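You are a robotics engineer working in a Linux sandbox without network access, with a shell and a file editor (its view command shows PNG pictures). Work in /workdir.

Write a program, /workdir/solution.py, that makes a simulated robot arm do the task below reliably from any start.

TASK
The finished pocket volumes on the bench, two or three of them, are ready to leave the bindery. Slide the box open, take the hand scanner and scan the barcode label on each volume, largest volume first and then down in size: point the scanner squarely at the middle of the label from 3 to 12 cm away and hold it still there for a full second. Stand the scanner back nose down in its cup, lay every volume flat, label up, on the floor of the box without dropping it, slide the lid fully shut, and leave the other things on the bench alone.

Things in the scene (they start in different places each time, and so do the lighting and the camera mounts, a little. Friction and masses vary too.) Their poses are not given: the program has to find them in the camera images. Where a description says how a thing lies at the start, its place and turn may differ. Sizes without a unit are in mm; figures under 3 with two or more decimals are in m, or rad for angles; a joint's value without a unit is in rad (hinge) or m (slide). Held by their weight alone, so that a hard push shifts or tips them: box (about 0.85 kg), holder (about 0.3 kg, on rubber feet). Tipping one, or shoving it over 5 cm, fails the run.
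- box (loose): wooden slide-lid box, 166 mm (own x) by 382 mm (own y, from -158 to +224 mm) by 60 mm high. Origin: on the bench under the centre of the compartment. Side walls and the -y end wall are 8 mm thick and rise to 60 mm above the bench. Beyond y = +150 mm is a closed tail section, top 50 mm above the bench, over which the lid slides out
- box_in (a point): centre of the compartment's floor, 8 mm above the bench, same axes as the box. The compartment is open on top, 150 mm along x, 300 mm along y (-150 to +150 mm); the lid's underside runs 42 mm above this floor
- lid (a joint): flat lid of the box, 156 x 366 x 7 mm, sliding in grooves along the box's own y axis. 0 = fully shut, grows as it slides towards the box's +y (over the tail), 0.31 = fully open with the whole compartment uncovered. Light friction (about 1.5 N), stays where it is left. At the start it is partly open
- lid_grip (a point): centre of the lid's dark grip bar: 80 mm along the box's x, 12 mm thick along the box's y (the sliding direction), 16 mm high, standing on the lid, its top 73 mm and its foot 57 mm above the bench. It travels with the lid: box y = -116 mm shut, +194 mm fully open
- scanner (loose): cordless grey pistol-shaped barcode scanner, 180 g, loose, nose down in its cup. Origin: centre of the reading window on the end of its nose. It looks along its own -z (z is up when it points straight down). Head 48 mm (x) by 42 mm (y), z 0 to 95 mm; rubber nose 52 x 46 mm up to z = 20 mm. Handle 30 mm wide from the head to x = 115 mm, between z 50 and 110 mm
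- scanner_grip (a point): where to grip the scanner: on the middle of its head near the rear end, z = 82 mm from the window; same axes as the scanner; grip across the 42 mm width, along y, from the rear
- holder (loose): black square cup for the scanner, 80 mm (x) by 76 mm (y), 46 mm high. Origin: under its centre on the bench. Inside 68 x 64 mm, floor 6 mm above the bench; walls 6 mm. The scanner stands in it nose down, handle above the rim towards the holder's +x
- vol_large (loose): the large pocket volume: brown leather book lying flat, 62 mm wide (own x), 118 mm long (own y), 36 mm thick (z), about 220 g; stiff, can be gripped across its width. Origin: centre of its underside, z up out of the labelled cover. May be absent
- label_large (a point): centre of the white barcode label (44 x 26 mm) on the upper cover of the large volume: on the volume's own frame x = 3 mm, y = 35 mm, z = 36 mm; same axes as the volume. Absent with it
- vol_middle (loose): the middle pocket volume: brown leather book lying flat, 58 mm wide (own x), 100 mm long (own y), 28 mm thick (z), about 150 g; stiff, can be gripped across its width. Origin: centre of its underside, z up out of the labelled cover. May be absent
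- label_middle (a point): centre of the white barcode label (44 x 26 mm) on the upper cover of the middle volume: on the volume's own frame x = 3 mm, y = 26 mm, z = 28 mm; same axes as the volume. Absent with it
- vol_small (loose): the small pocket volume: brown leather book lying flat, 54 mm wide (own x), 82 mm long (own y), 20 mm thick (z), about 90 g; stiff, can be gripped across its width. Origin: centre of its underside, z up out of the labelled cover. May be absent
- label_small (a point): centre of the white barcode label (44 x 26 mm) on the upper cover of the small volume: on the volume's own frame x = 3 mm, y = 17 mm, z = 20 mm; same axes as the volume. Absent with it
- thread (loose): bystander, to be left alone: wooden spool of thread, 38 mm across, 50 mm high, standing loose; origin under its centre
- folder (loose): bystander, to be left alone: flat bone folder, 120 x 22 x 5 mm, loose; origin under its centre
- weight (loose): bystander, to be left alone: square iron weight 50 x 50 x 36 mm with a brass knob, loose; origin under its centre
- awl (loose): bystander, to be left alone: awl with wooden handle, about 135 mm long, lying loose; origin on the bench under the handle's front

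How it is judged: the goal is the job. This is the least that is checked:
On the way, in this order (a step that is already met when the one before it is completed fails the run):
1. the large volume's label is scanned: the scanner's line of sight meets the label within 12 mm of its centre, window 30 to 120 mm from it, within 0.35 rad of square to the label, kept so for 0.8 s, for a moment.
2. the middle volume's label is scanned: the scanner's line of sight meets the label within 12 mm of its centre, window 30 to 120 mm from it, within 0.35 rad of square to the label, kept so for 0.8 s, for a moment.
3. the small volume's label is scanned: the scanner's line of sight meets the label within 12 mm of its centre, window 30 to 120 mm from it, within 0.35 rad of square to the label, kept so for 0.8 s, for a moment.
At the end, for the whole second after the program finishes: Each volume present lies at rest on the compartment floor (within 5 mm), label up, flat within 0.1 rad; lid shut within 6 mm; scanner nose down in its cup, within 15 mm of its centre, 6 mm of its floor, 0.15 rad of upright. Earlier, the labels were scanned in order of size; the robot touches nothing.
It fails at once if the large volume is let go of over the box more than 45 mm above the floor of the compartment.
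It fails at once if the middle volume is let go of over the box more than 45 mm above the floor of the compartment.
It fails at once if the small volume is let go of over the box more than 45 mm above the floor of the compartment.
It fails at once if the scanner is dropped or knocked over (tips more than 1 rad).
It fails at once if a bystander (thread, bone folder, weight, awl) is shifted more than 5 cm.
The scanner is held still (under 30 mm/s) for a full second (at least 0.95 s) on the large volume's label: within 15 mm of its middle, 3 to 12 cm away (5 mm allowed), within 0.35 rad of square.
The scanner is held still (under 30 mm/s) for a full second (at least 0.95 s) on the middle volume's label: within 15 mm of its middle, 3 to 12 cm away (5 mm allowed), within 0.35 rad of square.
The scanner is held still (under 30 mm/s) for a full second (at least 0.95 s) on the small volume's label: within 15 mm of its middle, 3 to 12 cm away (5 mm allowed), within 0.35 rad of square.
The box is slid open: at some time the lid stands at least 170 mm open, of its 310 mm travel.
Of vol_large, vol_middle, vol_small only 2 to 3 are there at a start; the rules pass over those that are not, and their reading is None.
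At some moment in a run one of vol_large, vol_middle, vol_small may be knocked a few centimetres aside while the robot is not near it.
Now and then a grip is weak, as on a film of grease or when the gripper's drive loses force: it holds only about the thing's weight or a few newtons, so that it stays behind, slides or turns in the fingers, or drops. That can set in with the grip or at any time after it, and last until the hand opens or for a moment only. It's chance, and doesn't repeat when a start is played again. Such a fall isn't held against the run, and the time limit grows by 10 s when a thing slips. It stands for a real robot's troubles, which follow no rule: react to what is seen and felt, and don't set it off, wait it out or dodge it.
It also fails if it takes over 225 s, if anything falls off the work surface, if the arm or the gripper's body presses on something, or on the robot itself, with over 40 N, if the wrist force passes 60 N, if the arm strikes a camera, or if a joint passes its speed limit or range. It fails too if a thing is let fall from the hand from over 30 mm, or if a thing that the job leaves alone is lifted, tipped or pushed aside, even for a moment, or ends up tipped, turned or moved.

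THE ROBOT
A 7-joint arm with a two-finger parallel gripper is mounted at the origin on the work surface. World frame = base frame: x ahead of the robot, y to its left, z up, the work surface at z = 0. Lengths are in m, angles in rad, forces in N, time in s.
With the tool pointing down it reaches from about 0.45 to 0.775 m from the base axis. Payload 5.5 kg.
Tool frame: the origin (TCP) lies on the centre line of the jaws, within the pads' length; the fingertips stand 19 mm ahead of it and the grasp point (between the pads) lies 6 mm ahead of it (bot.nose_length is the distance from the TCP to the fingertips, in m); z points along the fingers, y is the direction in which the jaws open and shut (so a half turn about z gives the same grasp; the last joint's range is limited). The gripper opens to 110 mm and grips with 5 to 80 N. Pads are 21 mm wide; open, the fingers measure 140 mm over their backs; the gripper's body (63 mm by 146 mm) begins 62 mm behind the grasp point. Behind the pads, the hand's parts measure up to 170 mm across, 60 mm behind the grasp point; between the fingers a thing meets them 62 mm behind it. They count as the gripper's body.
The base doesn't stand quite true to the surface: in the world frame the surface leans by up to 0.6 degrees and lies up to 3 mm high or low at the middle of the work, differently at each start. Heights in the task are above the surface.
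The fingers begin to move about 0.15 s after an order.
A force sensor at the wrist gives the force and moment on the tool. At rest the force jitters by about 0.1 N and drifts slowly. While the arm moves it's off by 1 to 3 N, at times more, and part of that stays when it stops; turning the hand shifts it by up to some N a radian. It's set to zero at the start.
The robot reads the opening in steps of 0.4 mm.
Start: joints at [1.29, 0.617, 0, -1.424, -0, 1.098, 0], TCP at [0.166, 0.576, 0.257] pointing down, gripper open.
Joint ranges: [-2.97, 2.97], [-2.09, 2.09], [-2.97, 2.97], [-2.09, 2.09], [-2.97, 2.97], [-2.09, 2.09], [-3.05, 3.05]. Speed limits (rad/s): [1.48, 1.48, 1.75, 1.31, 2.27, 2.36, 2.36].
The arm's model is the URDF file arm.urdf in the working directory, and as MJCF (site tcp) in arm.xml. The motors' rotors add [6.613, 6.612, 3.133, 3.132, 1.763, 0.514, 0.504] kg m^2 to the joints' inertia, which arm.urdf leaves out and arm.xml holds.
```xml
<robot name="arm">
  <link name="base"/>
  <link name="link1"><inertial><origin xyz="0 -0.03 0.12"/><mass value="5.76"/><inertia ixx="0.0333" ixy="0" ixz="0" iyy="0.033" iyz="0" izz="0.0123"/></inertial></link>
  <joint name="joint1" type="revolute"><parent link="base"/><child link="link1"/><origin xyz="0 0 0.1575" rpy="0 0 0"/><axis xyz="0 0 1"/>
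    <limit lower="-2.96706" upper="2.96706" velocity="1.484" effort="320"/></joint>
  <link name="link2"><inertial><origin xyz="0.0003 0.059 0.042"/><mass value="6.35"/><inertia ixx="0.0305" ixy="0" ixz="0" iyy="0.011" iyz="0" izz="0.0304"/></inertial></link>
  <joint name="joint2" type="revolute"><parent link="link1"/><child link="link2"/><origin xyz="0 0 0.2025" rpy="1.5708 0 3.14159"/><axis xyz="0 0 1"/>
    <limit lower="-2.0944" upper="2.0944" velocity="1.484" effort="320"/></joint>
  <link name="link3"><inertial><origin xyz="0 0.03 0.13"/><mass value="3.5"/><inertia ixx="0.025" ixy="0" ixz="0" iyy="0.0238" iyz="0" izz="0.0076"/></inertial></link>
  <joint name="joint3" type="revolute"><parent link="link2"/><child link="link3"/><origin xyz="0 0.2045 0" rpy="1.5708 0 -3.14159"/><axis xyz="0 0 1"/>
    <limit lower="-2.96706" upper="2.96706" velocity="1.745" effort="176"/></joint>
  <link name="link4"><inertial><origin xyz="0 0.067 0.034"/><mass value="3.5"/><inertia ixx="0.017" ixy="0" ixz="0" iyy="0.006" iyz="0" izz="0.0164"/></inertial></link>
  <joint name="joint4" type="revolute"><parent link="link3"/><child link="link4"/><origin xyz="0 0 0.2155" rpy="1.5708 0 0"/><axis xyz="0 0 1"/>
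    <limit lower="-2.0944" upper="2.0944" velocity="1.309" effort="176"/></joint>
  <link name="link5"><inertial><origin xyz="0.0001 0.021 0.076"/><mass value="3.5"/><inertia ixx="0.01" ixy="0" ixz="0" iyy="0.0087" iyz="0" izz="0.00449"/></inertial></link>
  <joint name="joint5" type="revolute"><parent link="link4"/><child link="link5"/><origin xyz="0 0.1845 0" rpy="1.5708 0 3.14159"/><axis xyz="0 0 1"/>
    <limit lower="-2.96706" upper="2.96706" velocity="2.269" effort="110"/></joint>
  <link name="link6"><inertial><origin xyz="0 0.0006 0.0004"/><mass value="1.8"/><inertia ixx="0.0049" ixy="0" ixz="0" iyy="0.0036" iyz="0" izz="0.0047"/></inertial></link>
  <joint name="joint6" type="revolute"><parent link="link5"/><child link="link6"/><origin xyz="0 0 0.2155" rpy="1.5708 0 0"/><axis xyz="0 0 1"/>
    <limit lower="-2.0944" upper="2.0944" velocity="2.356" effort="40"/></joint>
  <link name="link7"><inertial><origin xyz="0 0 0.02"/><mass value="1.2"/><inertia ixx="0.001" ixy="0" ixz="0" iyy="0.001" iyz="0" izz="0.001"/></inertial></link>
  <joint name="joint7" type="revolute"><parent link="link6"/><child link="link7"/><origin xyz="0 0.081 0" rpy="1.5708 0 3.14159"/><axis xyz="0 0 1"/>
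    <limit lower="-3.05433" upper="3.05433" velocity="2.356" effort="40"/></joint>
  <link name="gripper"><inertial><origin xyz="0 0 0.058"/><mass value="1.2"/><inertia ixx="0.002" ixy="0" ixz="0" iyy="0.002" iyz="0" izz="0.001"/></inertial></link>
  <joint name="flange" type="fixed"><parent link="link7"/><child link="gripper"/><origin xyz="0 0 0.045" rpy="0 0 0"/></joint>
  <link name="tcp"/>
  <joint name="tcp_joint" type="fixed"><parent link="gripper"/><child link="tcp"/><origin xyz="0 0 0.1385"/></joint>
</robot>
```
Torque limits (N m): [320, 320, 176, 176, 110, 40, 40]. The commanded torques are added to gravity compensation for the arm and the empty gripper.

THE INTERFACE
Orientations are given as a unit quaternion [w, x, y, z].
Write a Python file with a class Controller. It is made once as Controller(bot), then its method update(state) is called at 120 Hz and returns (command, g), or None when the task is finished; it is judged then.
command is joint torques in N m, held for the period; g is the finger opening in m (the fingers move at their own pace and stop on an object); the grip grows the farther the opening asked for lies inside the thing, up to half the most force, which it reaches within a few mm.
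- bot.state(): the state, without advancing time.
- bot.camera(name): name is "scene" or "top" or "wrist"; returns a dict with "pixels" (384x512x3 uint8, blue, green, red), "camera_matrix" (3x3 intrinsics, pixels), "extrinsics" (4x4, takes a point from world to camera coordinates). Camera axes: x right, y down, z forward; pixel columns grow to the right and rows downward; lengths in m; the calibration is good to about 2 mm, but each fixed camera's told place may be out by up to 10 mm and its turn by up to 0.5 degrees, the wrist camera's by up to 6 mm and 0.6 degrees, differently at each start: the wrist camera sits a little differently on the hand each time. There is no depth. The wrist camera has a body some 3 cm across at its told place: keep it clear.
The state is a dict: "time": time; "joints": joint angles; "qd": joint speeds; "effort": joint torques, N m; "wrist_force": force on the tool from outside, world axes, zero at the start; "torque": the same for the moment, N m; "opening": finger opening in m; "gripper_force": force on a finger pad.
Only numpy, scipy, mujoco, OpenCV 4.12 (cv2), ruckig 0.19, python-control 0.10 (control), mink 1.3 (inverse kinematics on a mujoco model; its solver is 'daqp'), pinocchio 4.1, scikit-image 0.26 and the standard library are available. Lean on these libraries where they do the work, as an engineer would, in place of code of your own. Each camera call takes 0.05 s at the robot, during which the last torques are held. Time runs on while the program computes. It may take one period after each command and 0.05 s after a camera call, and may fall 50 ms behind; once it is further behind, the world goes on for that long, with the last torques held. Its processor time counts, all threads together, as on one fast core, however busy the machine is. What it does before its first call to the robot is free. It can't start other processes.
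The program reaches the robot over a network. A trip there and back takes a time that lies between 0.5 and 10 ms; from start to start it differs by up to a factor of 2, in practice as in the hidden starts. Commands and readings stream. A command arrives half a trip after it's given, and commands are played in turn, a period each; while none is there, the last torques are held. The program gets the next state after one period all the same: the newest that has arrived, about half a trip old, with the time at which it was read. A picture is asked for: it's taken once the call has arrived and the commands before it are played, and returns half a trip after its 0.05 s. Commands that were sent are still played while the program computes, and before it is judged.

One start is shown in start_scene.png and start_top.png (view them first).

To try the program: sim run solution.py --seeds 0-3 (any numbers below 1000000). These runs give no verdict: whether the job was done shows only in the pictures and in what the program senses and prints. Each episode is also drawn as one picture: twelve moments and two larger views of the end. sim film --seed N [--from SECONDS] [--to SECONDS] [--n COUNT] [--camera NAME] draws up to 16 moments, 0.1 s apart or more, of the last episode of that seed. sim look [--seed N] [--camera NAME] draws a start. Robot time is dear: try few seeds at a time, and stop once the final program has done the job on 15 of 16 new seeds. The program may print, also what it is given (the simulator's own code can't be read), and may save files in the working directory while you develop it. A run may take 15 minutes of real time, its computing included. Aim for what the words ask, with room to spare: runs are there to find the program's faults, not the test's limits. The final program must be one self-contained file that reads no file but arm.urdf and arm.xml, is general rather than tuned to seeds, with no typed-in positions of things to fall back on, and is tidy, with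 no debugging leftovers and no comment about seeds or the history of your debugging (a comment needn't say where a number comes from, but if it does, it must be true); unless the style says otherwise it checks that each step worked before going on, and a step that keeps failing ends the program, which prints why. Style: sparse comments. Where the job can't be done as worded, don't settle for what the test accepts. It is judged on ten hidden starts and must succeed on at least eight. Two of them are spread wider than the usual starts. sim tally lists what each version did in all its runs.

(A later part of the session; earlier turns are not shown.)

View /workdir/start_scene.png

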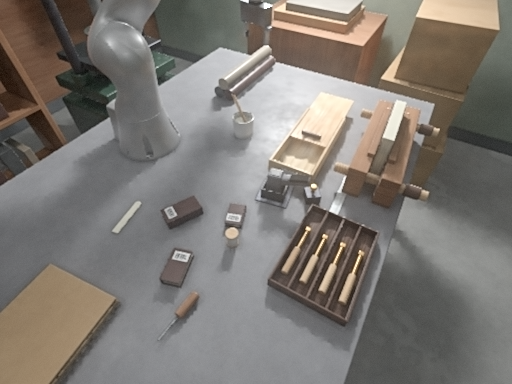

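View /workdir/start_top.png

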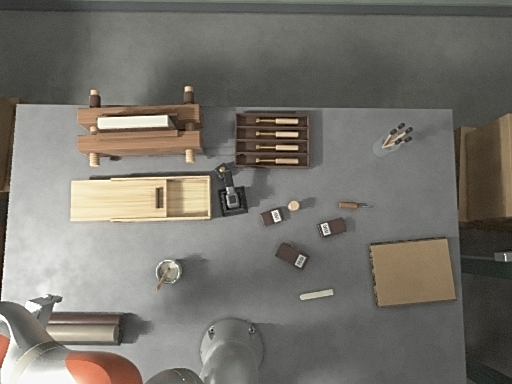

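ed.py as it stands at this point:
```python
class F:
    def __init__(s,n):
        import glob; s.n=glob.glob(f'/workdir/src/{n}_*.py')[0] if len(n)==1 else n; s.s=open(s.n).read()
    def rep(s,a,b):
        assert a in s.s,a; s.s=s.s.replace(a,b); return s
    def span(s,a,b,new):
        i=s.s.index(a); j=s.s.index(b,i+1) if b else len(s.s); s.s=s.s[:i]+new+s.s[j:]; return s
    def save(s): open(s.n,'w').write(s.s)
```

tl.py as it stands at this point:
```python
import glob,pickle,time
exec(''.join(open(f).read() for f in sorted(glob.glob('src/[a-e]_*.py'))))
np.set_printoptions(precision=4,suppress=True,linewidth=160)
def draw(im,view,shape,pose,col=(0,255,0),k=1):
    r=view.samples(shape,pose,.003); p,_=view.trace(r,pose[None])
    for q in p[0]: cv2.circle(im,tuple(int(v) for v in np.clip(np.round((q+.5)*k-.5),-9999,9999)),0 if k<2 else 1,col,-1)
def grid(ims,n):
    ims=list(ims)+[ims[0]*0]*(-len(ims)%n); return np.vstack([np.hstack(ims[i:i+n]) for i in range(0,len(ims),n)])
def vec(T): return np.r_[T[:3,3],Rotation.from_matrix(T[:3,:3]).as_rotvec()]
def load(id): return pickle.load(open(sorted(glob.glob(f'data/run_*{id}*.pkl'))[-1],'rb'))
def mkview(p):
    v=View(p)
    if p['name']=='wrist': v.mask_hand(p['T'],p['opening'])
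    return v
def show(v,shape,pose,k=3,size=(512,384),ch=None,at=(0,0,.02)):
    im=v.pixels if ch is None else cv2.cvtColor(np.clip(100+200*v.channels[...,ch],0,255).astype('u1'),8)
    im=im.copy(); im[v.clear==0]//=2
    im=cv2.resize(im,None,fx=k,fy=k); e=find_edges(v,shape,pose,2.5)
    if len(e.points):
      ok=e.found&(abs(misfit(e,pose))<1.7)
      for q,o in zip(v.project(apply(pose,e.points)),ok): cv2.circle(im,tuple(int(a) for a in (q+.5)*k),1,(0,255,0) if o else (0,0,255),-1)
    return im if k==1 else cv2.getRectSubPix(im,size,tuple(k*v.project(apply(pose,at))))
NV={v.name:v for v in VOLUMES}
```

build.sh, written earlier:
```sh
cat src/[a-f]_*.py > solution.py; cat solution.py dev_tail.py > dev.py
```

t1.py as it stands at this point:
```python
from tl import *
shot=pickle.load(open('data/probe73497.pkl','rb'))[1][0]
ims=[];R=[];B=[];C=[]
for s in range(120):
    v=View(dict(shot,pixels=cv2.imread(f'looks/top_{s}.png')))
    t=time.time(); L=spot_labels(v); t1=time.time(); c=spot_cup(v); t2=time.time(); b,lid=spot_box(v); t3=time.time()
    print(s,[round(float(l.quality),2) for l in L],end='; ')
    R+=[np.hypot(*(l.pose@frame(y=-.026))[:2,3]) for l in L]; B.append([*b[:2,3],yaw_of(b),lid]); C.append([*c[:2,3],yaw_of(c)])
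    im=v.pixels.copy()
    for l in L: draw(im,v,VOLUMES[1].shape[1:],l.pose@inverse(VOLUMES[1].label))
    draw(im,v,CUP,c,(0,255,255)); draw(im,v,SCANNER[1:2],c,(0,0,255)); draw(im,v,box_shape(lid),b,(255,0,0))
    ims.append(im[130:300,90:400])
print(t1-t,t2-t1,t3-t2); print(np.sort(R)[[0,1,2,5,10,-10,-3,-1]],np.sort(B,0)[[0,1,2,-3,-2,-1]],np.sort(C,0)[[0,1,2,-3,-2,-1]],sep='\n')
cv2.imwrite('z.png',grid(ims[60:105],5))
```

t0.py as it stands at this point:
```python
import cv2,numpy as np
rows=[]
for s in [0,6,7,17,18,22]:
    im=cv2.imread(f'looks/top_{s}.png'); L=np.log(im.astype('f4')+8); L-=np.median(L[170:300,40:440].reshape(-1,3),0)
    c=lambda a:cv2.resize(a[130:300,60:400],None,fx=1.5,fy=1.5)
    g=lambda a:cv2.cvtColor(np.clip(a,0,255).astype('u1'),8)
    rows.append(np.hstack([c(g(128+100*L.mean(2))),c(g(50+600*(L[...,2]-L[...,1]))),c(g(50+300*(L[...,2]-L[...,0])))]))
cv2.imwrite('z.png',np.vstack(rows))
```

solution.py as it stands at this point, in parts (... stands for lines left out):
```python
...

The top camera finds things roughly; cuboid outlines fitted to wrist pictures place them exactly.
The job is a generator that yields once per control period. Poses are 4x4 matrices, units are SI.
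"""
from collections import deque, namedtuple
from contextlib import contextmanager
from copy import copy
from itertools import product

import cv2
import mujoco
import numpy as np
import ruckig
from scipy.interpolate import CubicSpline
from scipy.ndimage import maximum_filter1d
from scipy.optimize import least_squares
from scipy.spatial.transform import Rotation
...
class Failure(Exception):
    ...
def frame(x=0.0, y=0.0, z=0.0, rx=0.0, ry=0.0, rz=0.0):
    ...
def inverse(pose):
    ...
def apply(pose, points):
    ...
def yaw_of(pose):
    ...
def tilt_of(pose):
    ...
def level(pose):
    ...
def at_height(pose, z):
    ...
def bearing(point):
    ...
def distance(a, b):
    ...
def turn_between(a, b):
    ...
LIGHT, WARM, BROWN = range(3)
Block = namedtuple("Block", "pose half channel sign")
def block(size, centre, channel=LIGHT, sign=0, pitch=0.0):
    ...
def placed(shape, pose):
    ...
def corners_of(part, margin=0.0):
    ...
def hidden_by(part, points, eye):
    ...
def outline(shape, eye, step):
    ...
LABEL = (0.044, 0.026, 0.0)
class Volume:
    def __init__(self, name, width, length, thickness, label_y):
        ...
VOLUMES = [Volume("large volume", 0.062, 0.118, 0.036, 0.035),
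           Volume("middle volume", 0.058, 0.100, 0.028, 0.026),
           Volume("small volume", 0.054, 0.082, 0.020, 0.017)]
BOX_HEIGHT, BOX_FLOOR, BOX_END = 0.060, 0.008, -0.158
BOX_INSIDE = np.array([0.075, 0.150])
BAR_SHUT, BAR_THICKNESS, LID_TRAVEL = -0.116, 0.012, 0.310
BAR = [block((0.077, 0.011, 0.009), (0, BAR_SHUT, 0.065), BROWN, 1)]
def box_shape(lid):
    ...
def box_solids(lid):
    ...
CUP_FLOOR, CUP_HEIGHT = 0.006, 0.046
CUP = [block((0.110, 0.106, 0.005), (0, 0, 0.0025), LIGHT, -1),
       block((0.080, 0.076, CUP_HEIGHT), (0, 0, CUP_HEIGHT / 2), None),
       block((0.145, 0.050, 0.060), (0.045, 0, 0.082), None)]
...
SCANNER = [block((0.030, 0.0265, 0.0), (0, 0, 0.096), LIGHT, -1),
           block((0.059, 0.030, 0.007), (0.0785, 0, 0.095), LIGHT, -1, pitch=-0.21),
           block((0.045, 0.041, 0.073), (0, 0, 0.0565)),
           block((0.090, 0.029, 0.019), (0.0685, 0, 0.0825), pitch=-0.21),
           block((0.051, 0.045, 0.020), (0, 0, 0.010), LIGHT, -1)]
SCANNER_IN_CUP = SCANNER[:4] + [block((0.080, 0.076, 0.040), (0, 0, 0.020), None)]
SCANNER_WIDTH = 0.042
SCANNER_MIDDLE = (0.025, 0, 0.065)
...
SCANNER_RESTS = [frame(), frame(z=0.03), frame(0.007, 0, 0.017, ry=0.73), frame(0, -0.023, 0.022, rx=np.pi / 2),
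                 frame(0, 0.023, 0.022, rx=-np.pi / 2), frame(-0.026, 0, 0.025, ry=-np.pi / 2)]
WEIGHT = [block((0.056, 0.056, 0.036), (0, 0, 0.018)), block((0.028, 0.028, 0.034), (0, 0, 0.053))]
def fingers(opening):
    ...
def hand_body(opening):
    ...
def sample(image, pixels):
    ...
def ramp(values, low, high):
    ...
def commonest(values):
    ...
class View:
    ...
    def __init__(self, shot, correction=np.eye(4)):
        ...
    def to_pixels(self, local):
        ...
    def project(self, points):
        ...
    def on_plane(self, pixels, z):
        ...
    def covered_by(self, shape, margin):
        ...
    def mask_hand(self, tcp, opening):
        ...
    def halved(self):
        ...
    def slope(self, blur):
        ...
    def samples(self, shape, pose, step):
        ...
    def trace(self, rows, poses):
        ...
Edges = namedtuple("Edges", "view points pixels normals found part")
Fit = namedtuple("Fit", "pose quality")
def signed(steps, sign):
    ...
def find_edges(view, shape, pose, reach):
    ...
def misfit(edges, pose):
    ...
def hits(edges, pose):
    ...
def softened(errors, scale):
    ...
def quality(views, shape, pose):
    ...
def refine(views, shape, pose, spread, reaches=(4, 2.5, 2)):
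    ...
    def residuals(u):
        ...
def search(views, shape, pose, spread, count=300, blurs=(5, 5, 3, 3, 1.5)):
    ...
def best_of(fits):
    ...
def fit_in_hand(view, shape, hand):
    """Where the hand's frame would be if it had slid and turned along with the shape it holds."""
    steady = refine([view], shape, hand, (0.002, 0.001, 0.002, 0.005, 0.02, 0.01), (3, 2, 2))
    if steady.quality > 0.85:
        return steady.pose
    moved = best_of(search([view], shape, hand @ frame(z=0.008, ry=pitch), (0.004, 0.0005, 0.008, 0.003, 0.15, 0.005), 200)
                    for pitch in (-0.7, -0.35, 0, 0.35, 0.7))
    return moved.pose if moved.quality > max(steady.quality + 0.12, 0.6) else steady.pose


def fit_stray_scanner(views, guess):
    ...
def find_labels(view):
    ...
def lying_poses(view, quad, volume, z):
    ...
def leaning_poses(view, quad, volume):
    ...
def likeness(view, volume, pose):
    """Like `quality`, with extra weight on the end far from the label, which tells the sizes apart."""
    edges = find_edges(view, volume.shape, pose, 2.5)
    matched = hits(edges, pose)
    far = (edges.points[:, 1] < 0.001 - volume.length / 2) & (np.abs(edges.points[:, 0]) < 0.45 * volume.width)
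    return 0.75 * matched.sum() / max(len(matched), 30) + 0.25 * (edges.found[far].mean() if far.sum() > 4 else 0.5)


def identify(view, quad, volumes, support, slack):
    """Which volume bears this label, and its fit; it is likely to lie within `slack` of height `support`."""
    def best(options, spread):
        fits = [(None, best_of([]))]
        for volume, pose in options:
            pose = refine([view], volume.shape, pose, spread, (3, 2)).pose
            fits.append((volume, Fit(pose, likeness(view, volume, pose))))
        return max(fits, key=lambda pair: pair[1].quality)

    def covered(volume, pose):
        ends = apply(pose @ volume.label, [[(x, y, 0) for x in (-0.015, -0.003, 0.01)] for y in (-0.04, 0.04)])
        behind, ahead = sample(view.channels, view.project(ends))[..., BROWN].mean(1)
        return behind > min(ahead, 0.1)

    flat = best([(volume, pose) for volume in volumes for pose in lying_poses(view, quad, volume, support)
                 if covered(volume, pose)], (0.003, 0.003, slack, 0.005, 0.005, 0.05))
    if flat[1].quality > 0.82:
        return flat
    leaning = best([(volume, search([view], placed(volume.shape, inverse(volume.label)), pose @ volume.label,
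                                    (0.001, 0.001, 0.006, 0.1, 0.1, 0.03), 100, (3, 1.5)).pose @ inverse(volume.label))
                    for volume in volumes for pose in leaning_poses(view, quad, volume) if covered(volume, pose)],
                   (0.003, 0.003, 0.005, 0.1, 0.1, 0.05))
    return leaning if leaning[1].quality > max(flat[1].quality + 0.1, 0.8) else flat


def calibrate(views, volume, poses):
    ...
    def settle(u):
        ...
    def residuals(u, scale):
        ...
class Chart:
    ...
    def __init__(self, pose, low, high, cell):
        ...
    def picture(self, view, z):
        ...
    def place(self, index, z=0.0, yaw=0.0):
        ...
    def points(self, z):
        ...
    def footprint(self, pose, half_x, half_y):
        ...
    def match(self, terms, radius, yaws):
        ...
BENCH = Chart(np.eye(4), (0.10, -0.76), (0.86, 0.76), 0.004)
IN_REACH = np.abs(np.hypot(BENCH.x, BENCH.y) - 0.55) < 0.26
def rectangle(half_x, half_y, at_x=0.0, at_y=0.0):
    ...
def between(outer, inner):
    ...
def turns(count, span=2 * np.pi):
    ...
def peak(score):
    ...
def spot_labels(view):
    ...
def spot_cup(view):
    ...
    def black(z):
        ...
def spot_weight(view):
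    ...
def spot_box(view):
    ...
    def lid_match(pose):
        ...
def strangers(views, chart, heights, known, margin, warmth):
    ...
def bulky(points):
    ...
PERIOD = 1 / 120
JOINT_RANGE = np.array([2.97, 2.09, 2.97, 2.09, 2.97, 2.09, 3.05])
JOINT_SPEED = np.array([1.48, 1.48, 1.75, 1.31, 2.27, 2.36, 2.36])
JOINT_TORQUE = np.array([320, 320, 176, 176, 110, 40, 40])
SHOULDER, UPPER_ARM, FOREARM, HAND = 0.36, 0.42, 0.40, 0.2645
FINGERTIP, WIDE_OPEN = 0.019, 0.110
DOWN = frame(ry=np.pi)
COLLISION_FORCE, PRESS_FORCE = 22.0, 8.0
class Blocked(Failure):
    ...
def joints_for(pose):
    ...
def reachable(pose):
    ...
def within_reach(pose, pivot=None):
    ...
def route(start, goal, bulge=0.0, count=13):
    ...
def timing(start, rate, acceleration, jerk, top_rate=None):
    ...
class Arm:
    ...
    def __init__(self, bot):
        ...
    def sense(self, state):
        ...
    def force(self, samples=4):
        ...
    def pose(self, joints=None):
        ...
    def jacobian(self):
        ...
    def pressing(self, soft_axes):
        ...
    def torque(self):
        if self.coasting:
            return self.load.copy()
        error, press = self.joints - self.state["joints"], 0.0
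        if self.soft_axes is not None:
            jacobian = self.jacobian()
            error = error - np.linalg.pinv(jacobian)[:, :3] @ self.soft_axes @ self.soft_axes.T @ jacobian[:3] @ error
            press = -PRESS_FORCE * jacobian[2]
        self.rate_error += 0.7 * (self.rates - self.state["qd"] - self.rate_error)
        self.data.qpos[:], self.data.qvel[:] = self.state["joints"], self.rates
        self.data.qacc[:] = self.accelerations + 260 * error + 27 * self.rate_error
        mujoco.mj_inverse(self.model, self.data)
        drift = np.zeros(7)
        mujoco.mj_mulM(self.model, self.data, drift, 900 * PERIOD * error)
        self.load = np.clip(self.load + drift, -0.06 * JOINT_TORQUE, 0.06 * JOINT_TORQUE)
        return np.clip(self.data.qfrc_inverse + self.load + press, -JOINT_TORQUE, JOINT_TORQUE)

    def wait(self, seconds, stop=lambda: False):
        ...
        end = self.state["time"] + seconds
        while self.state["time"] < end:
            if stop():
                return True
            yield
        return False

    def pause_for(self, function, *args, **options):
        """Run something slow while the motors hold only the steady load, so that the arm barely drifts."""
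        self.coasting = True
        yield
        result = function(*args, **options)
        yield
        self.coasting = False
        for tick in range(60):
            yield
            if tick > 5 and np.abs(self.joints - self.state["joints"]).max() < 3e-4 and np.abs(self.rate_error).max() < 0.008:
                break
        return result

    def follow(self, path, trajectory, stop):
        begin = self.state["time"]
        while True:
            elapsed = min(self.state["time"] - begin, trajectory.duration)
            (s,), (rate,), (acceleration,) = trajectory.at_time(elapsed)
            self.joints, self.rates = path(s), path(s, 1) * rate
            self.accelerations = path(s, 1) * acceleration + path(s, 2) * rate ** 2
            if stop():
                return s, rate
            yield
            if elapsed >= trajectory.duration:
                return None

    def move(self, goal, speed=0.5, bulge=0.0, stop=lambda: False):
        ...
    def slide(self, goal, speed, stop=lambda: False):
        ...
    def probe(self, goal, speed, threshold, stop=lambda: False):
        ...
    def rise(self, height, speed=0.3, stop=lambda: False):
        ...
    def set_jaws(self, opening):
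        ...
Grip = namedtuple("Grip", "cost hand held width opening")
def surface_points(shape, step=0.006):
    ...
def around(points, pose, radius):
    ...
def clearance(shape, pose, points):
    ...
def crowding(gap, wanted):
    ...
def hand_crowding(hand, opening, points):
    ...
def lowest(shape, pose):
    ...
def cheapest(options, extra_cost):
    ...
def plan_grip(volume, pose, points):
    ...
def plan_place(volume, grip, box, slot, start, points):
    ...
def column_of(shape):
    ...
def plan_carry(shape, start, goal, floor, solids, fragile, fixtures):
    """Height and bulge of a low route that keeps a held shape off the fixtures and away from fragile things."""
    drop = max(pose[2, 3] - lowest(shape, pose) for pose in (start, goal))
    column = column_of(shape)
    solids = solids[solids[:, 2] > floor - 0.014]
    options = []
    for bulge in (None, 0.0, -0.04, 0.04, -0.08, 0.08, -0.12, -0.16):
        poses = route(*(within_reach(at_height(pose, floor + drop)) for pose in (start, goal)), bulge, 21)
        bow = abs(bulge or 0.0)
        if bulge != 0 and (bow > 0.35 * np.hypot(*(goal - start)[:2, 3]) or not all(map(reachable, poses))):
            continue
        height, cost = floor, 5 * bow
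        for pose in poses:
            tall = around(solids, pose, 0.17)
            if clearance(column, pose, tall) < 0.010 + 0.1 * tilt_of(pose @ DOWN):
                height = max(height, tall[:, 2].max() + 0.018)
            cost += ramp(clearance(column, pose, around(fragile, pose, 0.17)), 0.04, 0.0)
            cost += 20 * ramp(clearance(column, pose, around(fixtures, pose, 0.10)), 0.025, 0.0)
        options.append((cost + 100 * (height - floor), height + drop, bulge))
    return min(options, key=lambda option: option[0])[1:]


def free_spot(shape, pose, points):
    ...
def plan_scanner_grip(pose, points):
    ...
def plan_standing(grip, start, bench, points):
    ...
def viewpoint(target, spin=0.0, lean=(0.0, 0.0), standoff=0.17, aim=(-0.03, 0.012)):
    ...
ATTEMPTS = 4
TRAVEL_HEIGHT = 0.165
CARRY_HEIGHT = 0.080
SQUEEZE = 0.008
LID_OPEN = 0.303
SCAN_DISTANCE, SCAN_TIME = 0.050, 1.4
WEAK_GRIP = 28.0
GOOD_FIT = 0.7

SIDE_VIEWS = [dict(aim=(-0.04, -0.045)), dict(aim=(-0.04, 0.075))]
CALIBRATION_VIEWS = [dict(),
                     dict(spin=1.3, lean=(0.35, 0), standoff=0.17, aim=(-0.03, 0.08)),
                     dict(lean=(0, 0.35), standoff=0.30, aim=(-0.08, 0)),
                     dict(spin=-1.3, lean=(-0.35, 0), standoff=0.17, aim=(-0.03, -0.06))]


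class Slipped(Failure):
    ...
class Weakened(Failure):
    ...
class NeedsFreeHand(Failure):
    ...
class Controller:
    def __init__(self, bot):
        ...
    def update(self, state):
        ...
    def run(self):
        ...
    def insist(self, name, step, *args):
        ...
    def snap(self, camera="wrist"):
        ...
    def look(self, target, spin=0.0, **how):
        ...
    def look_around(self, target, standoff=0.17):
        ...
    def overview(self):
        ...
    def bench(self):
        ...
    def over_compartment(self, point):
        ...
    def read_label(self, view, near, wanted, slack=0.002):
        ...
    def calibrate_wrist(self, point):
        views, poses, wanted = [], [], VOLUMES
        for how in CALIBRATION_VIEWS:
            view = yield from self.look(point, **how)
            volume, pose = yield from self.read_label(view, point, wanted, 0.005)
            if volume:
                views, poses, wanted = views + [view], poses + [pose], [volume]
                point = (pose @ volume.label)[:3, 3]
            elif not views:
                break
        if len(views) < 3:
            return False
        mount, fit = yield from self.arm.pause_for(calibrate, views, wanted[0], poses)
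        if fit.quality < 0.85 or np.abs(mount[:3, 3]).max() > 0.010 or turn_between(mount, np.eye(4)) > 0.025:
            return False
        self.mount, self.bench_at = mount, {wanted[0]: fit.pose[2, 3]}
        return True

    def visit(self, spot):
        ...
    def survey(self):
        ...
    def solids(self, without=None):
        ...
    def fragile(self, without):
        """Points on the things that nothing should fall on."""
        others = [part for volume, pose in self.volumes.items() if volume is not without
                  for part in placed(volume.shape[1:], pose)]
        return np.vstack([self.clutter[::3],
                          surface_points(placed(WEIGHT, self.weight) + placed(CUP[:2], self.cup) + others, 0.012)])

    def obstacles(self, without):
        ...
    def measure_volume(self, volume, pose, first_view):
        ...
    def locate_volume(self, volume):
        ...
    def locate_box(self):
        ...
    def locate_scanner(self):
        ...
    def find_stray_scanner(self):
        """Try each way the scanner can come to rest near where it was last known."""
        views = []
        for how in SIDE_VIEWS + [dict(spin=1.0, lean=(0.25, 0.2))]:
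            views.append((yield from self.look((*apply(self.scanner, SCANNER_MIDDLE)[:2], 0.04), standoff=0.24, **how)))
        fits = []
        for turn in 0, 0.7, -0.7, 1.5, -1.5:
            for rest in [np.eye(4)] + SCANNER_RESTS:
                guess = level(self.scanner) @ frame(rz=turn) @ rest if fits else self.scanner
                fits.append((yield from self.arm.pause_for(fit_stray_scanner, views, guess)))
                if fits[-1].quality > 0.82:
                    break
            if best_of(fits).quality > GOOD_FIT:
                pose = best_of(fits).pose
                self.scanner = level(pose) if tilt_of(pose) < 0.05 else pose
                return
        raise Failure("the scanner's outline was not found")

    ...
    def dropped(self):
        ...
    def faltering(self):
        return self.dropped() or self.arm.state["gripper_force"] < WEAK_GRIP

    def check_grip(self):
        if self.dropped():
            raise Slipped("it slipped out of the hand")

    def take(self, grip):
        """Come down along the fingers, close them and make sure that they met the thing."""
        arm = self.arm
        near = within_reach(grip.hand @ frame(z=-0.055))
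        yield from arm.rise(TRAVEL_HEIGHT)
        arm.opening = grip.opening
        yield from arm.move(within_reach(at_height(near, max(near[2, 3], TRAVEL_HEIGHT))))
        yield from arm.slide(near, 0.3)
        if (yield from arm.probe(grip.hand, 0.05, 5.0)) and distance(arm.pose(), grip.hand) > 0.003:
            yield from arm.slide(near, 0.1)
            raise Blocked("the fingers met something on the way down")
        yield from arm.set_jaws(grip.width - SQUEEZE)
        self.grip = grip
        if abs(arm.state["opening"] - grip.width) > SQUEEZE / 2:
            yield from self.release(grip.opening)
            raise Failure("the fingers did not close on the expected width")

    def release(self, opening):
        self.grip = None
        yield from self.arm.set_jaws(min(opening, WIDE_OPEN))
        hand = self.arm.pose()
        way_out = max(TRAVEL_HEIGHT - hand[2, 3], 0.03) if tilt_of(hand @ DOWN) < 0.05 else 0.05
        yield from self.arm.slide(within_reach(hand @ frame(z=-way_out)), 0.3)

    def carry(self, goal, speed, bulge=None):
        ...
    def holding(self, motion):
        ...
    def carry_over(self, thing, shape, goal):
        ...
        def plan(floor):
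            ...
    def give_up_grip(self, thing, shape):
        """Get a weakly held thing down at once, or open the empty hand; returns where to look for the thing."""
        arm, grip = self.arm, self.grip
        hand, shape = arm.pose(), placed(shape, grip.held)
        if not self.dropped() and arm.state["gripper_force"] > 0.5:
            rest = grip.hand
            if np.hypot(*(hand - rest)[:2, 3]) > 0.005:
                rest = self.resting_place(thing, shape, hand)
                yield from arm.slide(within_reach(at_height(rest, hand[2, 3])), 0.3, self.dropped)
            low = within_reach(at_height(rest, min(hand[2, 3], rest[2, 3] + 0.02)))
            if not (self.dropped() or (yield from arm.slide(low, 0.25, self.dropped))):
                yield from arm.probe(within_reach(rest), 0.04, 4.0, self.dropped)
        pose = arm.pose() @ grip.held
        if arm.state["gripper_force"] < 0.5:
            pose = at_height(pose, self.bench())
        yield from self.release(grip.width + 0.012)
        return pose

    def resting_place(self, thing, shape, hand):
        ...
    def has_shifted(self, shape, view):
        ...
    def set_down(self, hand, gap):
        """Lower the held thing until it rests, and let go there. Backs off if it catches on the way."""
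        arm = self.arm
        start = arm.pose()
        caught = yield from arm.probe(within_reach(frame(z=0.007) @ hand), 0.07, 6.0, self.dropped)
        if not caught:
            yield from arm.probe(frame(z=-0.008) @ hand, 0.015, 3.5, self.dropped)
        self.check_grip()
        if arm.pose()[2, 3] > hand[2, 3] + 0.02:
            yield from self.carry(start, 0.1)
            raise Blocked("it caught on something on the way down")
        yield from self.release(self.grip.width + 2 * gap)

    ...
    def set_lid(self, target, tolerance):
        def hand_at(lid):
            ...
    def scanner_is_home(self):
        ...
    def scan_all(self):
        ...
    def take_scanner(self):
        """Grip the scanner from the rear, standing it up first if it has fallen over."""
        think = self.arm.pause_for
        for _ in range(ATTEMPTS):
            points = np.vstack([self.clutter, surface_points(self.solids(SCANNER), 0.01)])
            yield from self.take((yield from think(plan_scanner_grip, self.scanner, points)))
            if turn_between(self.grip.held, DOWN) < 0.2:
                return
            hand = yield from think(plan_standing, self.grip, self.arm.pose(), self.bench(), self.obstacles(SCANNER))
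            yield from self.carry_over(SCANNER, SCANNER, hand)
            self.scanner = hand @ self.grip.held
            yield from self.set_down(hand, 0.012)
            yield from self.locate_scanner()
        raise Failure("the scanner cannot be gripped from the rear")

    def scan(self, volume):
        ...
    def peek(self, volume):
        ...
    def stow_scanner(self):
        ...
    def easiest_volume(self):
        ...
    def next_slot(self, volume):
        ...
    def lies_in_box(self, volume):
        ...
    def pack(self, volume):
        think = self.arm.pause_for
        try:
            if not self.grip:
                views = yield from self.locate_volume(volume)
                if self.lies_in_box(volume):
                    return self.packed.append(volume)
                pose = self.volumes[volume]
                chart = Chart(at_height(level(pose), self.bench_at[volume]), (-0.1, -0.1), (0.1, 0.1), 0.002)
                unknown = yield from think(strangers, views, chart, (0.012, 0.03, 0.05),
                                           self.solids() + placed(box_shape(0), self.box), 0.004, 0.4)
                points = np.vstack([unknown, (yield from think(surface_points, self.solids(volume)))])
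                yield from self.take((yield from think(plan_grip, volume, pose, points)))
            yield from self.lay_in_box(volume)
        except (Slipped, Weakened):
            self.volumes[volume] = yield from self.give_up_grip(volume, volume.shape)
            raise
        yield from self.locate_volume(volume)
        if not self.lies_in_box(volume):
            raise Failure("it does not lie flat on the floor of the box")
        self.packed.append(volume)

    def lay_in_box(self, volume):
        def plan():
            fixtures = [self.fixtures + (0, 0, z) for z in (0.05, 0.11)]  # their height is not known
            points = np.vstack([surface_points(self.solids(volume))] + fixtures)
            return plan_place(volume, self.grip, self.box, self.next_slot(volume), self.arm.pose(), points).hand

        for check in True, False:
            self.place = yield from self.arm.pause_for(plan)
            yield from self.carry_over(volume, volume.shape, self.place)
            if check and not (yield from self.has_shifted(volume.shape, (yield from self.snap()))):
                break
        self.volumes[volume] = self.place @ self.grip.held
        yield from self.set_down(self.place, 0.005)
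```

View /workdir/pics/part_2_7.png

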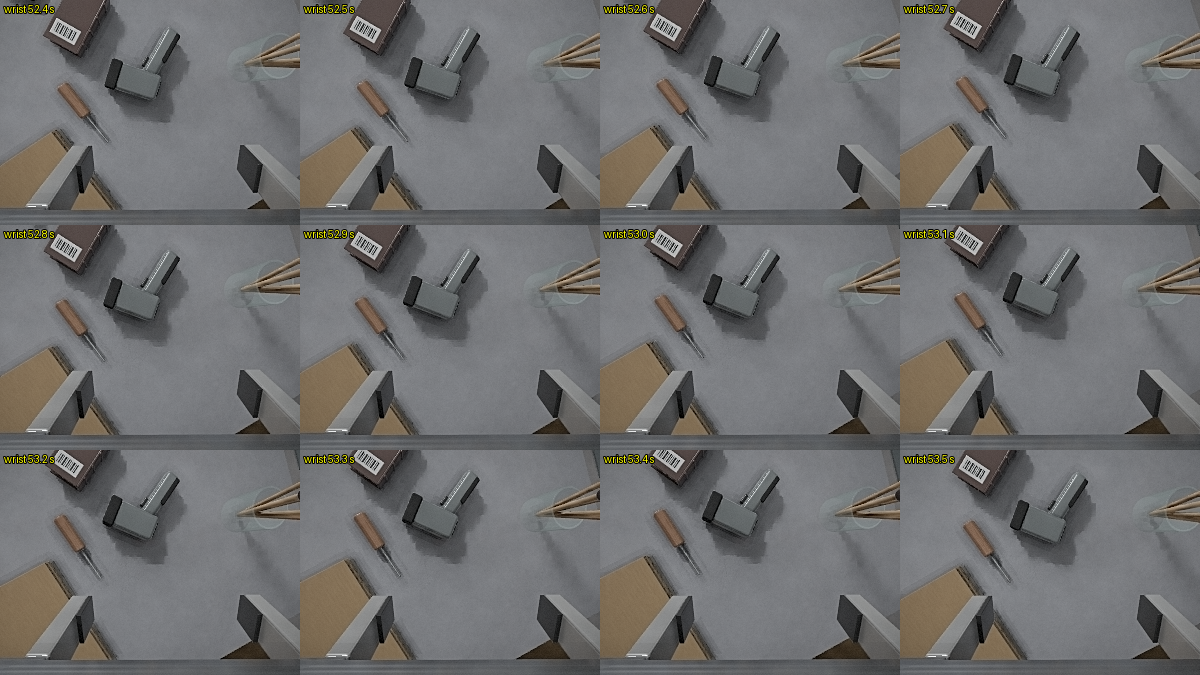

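```bash
cd /workdir; python - <<'EOF'
from ed import F
f=F('d')
f.span("    def pause_for(","    def follow",'''    def settle(self):
        for _ in range(90):
            yield
            if np.abs(self.joints - self.state["joints"]).max() < 4e-4 and np.abs(self.rate_error).max() < 0.005:
                break

    def pause_for(self, function, *args):
        """Run something slow while the motors hold only the steady load, so that the arm barely drifts."""
        yield from self.settle()
        self.coasting, load = True, self.load
        yield
        try:
            result = function(*args)
            yield
        finally:
            self.coasting = False
        for _ in chain(self.wait(0.04), self.settle()):
            self.load = load  # the drift says nothing about the load
            yield
        return result

''')
f.rep('''error, press = self.joints - self.state["joints"], 0.0''','''error, press = np.clip(self.joints - self.state["joints"], -0.04, 0.04), 0.0''')
f.save()
F('a').rep("import product","import chain, product").save()
F('c').rep("(0.004, 0.0005, 0.008, 0.003, 0.15, 0.005)","(0.008, 0.0005, 0.008, 0.003, 0.15, 0.005)").rep("def identify(",'''def label_has_moved(view, volume, pose):
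    label = volume.shape[:1]
    pose = refine([view], label, pose, (0.001, 0.001, 0.002, 0, 0, 0.02), (2.5,)).pose
    matched = hits(find_edges(view, label, pose, 2.5), pose)
    return len(matched) > 20 and matched.mean() < 0.6


def identify(''').save()
F('e').rep("    drop = max(pose[2, 3] - lowest(shape, pose) for pose in (start, goal))","    drop = max(pose[2, 3] - lowest(shape + hand_body(0), pose) for pose in route(start, goal, count=5))").save()
f=F('f')
f.rep('''        for how in SIDE_VIEWS + [dict(spin=1.0, lean=(0.25, 0.2))]:
            views.append((yield from self.look((*apply(self.scanner, SCANNER_MIDDLE)[:2], 0.04), standoff=0.24, **how)))
''','''        for how in SEARCH_VIEWS:
            views.append((yield from self.look((*apply(self.scanner, SCANNER_MIDDLE)[:2], 0.04), standoff=0.27, **how)))
''').rep("CALIBRATION_VIEWS = ","SEARCH_VIEWS = [dict(aim=(0.02, -0.06)), dict(aim=(0.02, 0.09)), dict(spin=1.0, aim=(0.02, 0.0))]\nCALIBRATION_VIEWS = ")
f.rep("for turn in 0, 0.7, -0.7, 1.5, -1.5:","for turn in 0, 0.9, -0.9:")
f.rep('''        raise Failure("the scanner's outline''','''        if best_of(fits).quality > 0.55:
            self.scanner = best_of(fits).pose
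        raise Failure("the scanner's outline''')
f.rep("def take(self, grip):","def take(self, grip, volume=None):")
f.rep('''        if (yield from arm.probe(grip.hand, 0.05''','''        if volume:
            view = yield from self.snap()
            if (yield from arm.pause_for(label_has_moved, view.halved(), volume, self.volumes[volume])):
                raise Failure("it has moved since it was measured")
        if (yield from arm.probe(grip.hand, 0.05''')
f.rep('''    def release(''','''    def lift_off(self, shape):
        """Raise the held thing a little and see that it came along."""
        hand, held = self.arm.pose(), self.grip.held
        yield from self.carry(within_reach(frame(z=0.02) @ hand), 0.12)
        yield from self.has_shifted(shape, (yield from self.snap()))
        if (self.grip.held @ inverse(held))[2, 3] > 0.005:
            self.grip = self.grip._replace(held=held)
            raise Weakened("it slid in the fingers when lifted")

    def release(''')
f.rep("plan_grip, volume, pose, points)))\n","plan_grip, volume, pose, points)), volume)\n                yield from self.lift_off(volume.shape)\n")
f.rep("            if turn_between(self.grip.held, DOWN) < 0.2:\n                return\n","            if turn_between(self.grip.held, DOWN) < 0.2:\n                return (yield from self.lift_off(SCANNER))\n")
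f.rep("np.vstack([self.clutter, surface_points(self.solids(SCANNER), 0.01)])","np.vstack([self.fragile(SCANNER), surface_points(self.solids(SCANNER), 0.01)])")
f.rep("return np.vstack([self.clutter[::3],\n","return np.vstack([self.clutter[::4], self.clutter[2::4] + (0, 0, 0.025),\n")
f.rep("if np.hypot(*(hand - rest)[:2, 3]) > 0.005:","if np.hypot(*(hand - rest)[:2, 3]) > 0.02:")
f.rep('''                rest = self.resting_place(thing, shape, hand)
                yield from''','''                rest = self.resting_place(thing, shape, hand)
            if np.hypot(*(hand - rest)[:2, 3]) > 0.002:
                yield from''')
f.rep("hand[2, 3] + 0.02:\n            yield from self.carry(start","hand[2, 3] + 0.016:\n            yield from self.carry(start")
f.rep('''        self.volumes[volume] = self.place @ self.grip.held
        yield from self.set_down(self.place, 0.005)
''','''        origin, held = self.volumes[volume], self.grip.held
        try:
            yield from self.set_down(self.place, 0.005)
        except Blocked:
            if self.grip:
                aside = free_spot(volume.shape, at_height(level(origin), self.bench()), self.obstacles(volume))
                yield from self.carry_over(volume, volume.shape, aside @ inverse(held))
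                yield from self.set_down(within_reach(aside @ inverse(held)), 0.005)
                self.volumes[volume] = aside
            yield from self.locate_box()
            for other in self.packed:
                yield from self.locate_volume(other)
            raise
        self.volumes[volume] = self.place @ held
''')
f.rep("yield from arm.probe(frame(z=-0.008) @ hand,","yield from arm.probe(within_reach(frame(z=-0.008) @ hand),")
f.save()
EOF
cat > t12.py <<'EOF'
from tl import *
import os
shot=pickle.load(open('data/probe73497.pkl','rb'))[1][0]
if not os.path.exists('data/lay.pkl'):
    Ls=[]
    for s in range(120):
        v=View(dict(shot,pixels=cv2.imread(f'looks/top_{s}.png'))); Ls.append(([l.pose for l in spot_labels(v) if l.quality>1.6][:3],spot_cup(v),spot_box(v)[0],spot_weight(v)))
    pickle.dump(Ls,open('data/lay.pkl','wb'))
Ls=pickle.load(open('data/lay.pkl','rb')); rng=np.random.default_rng(1); R=[]
W=np.array([l[3][:2,3] for l in Ls]); print('weight',W.min(0),W.max(0))
for s,(labs,cup,box,w) in enumerate(Ls):
  for rep in range(3):
    vs={VOLUMES[k]:at_height(l@inverse(VOLUMES[1].label),0) for k,l in zip(rng.permutation(3),labs)}
    fixed=placed(box_solids(.3),box)+placed(CUP[1:2],cup)+placed(SCANNER,cup@frame(z=.006))+placed(WEIGHT,w)
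    sol=lambda v:surface_points(fixed+[p for k in vs if k is not v for p in placed(k.shape[1:],vs[k])])
    if rep:
        v=list(vs)[0]; a=rng.uniform(0,6.3); pts=around(sol(v),vs[v],.2)
        for i in range(rng.integers(15,31)):
            n=frame(.002*np.cos(a),.002*np.sin(a))@vs[v]
            if clearance(v.shape[1:],n,pts)<.001: break
            vs[v]=n
    while vs:
        G={}
        for v in vs:
            try: G[v]=plan_grip(v,vs[v],sol(v))
            except Failure: print(s,rep,'unreach',np.hypot(*vs[v][:2,3]))
        if not G: break
        v=min(G,key=lambda k:G[k].cost); g=G[v]; p=sol(v); c=clearance(fingers(g.opening),g.hand,p),clearance(hand_body(g.opening),g.hand,p)
        try: pl=plan_place(v,g,box,0,g.hand,surface_points(placed(box_solids(.303),box))).cost
        except Failure: pl=99
        R.append((rep,g.cost,*c,pl))
        if min(c)<.002 or pl>5 or g.cost>5: print(s,rep,v.name,'r %.3f cost %.1f'%(np.hypot(*vs[v][:2,3]),g.cost),np.array(c),g.width,'tilt %.2f place %.1f'%(tilt_of(g.hand@DOWN),pl))
        del vs[v]
R=np.array(R); print(len(R),(R[:,1]>1).mean())
EOF
python t12.py
```

```bash
cd /workdir; sh build.sh; sim run dev.py --seeds 69,79,83,18
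```

```text
weight [ 0.176 -0.668] [0.76  0.168]
870 0.01839080459770115
```

```text
seed 69: ran (147.17 s, 1.66 s of it while the program computed)
  peaks (forces smoothed over 0.04 s; joint_speed as a share of its limit): {'wrist_N': 12.19, 'joint_speed': 0.7}
  printed:
    id 218768_2652
    145.6 Done: the volumes are scanned and packed, and the box is shut.
    145.9 lid -0.0003 boxmoved 0.0002 scanner [-0.0005 -0.0001  0.0034  0.      0.      0.0026] maxerr 0.0024
seed 79: ran (149.75 s, 1.32 s of it while the program computed)
  peaks (forces smoothed over 0.04 s; joint_speed as a share of its limit): {'wrist_N': 14.85, 'joint_speed': 0.7}
  printed:
    id 218767_593
    148.1 Done: the volumes are scanned and packed, and the box is shut.
    148.4 lid -0.0005 boxmoved 0.0004 scanner [-0.0001  0.0001  0.0062  0.      0.      0.    ] maxerr 0.0014
seed 83: ran (146.56 s, 1.63 s of it while the program computed)
  peaks (forces smoothed over 0.04 s; joint_speed as a share of its limit): {'wrist_N': 16.28, 'joint_speed': 0.7}
  printed:
    id 218767_1002
    144.9 Done: the volumes are scanned and packed, and the box is shut.
    145.3 lid -0.0003 boxmoved 0.0012 scanner [-0.0004  0.      0.0055  0.      0.      0.0025] maxerr 0.0023
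seed 18: ran (182.02 s, 2.37 s of it while the program computed)
  peaks (forces smoothed over 0.04 s; joint_speed as a share of its limit): {'wrist_N': 9.76, 'joint_speed': 0.7}
  printed:
    id 218767_6064
    115.0 WEAK 22.5 0.05776 [ 0.4494 -0.0834  0.029 ]
    117.0 Retrying packing the middle volume: the grip went weak.
    124.5 WEAK 24.0 0.05776 [ 0.4495 -0.0835  0.0292]
    126.5 Retrying packing the middle volume: the grip went weak.
    180.4 Done: the volumes are scanned and packed, and the box is shut.
    180.7 lid 0.0006 boxmoved 0.0011 scanner [-0.0004  0.0001  0.0034  0.      0.      0.0007] maxerr 0.0014
seed 18 drawn, picture: /workdir/pics/film_22_18.png
seed 69 drawn, picture: /workdir/pics/film_22_69.png
seed 79 drawn, picture: /workdir/pics/film_22_79.png
seed 83 drawn, picture: /workdir/pics/film_22_83.png
4 run
```

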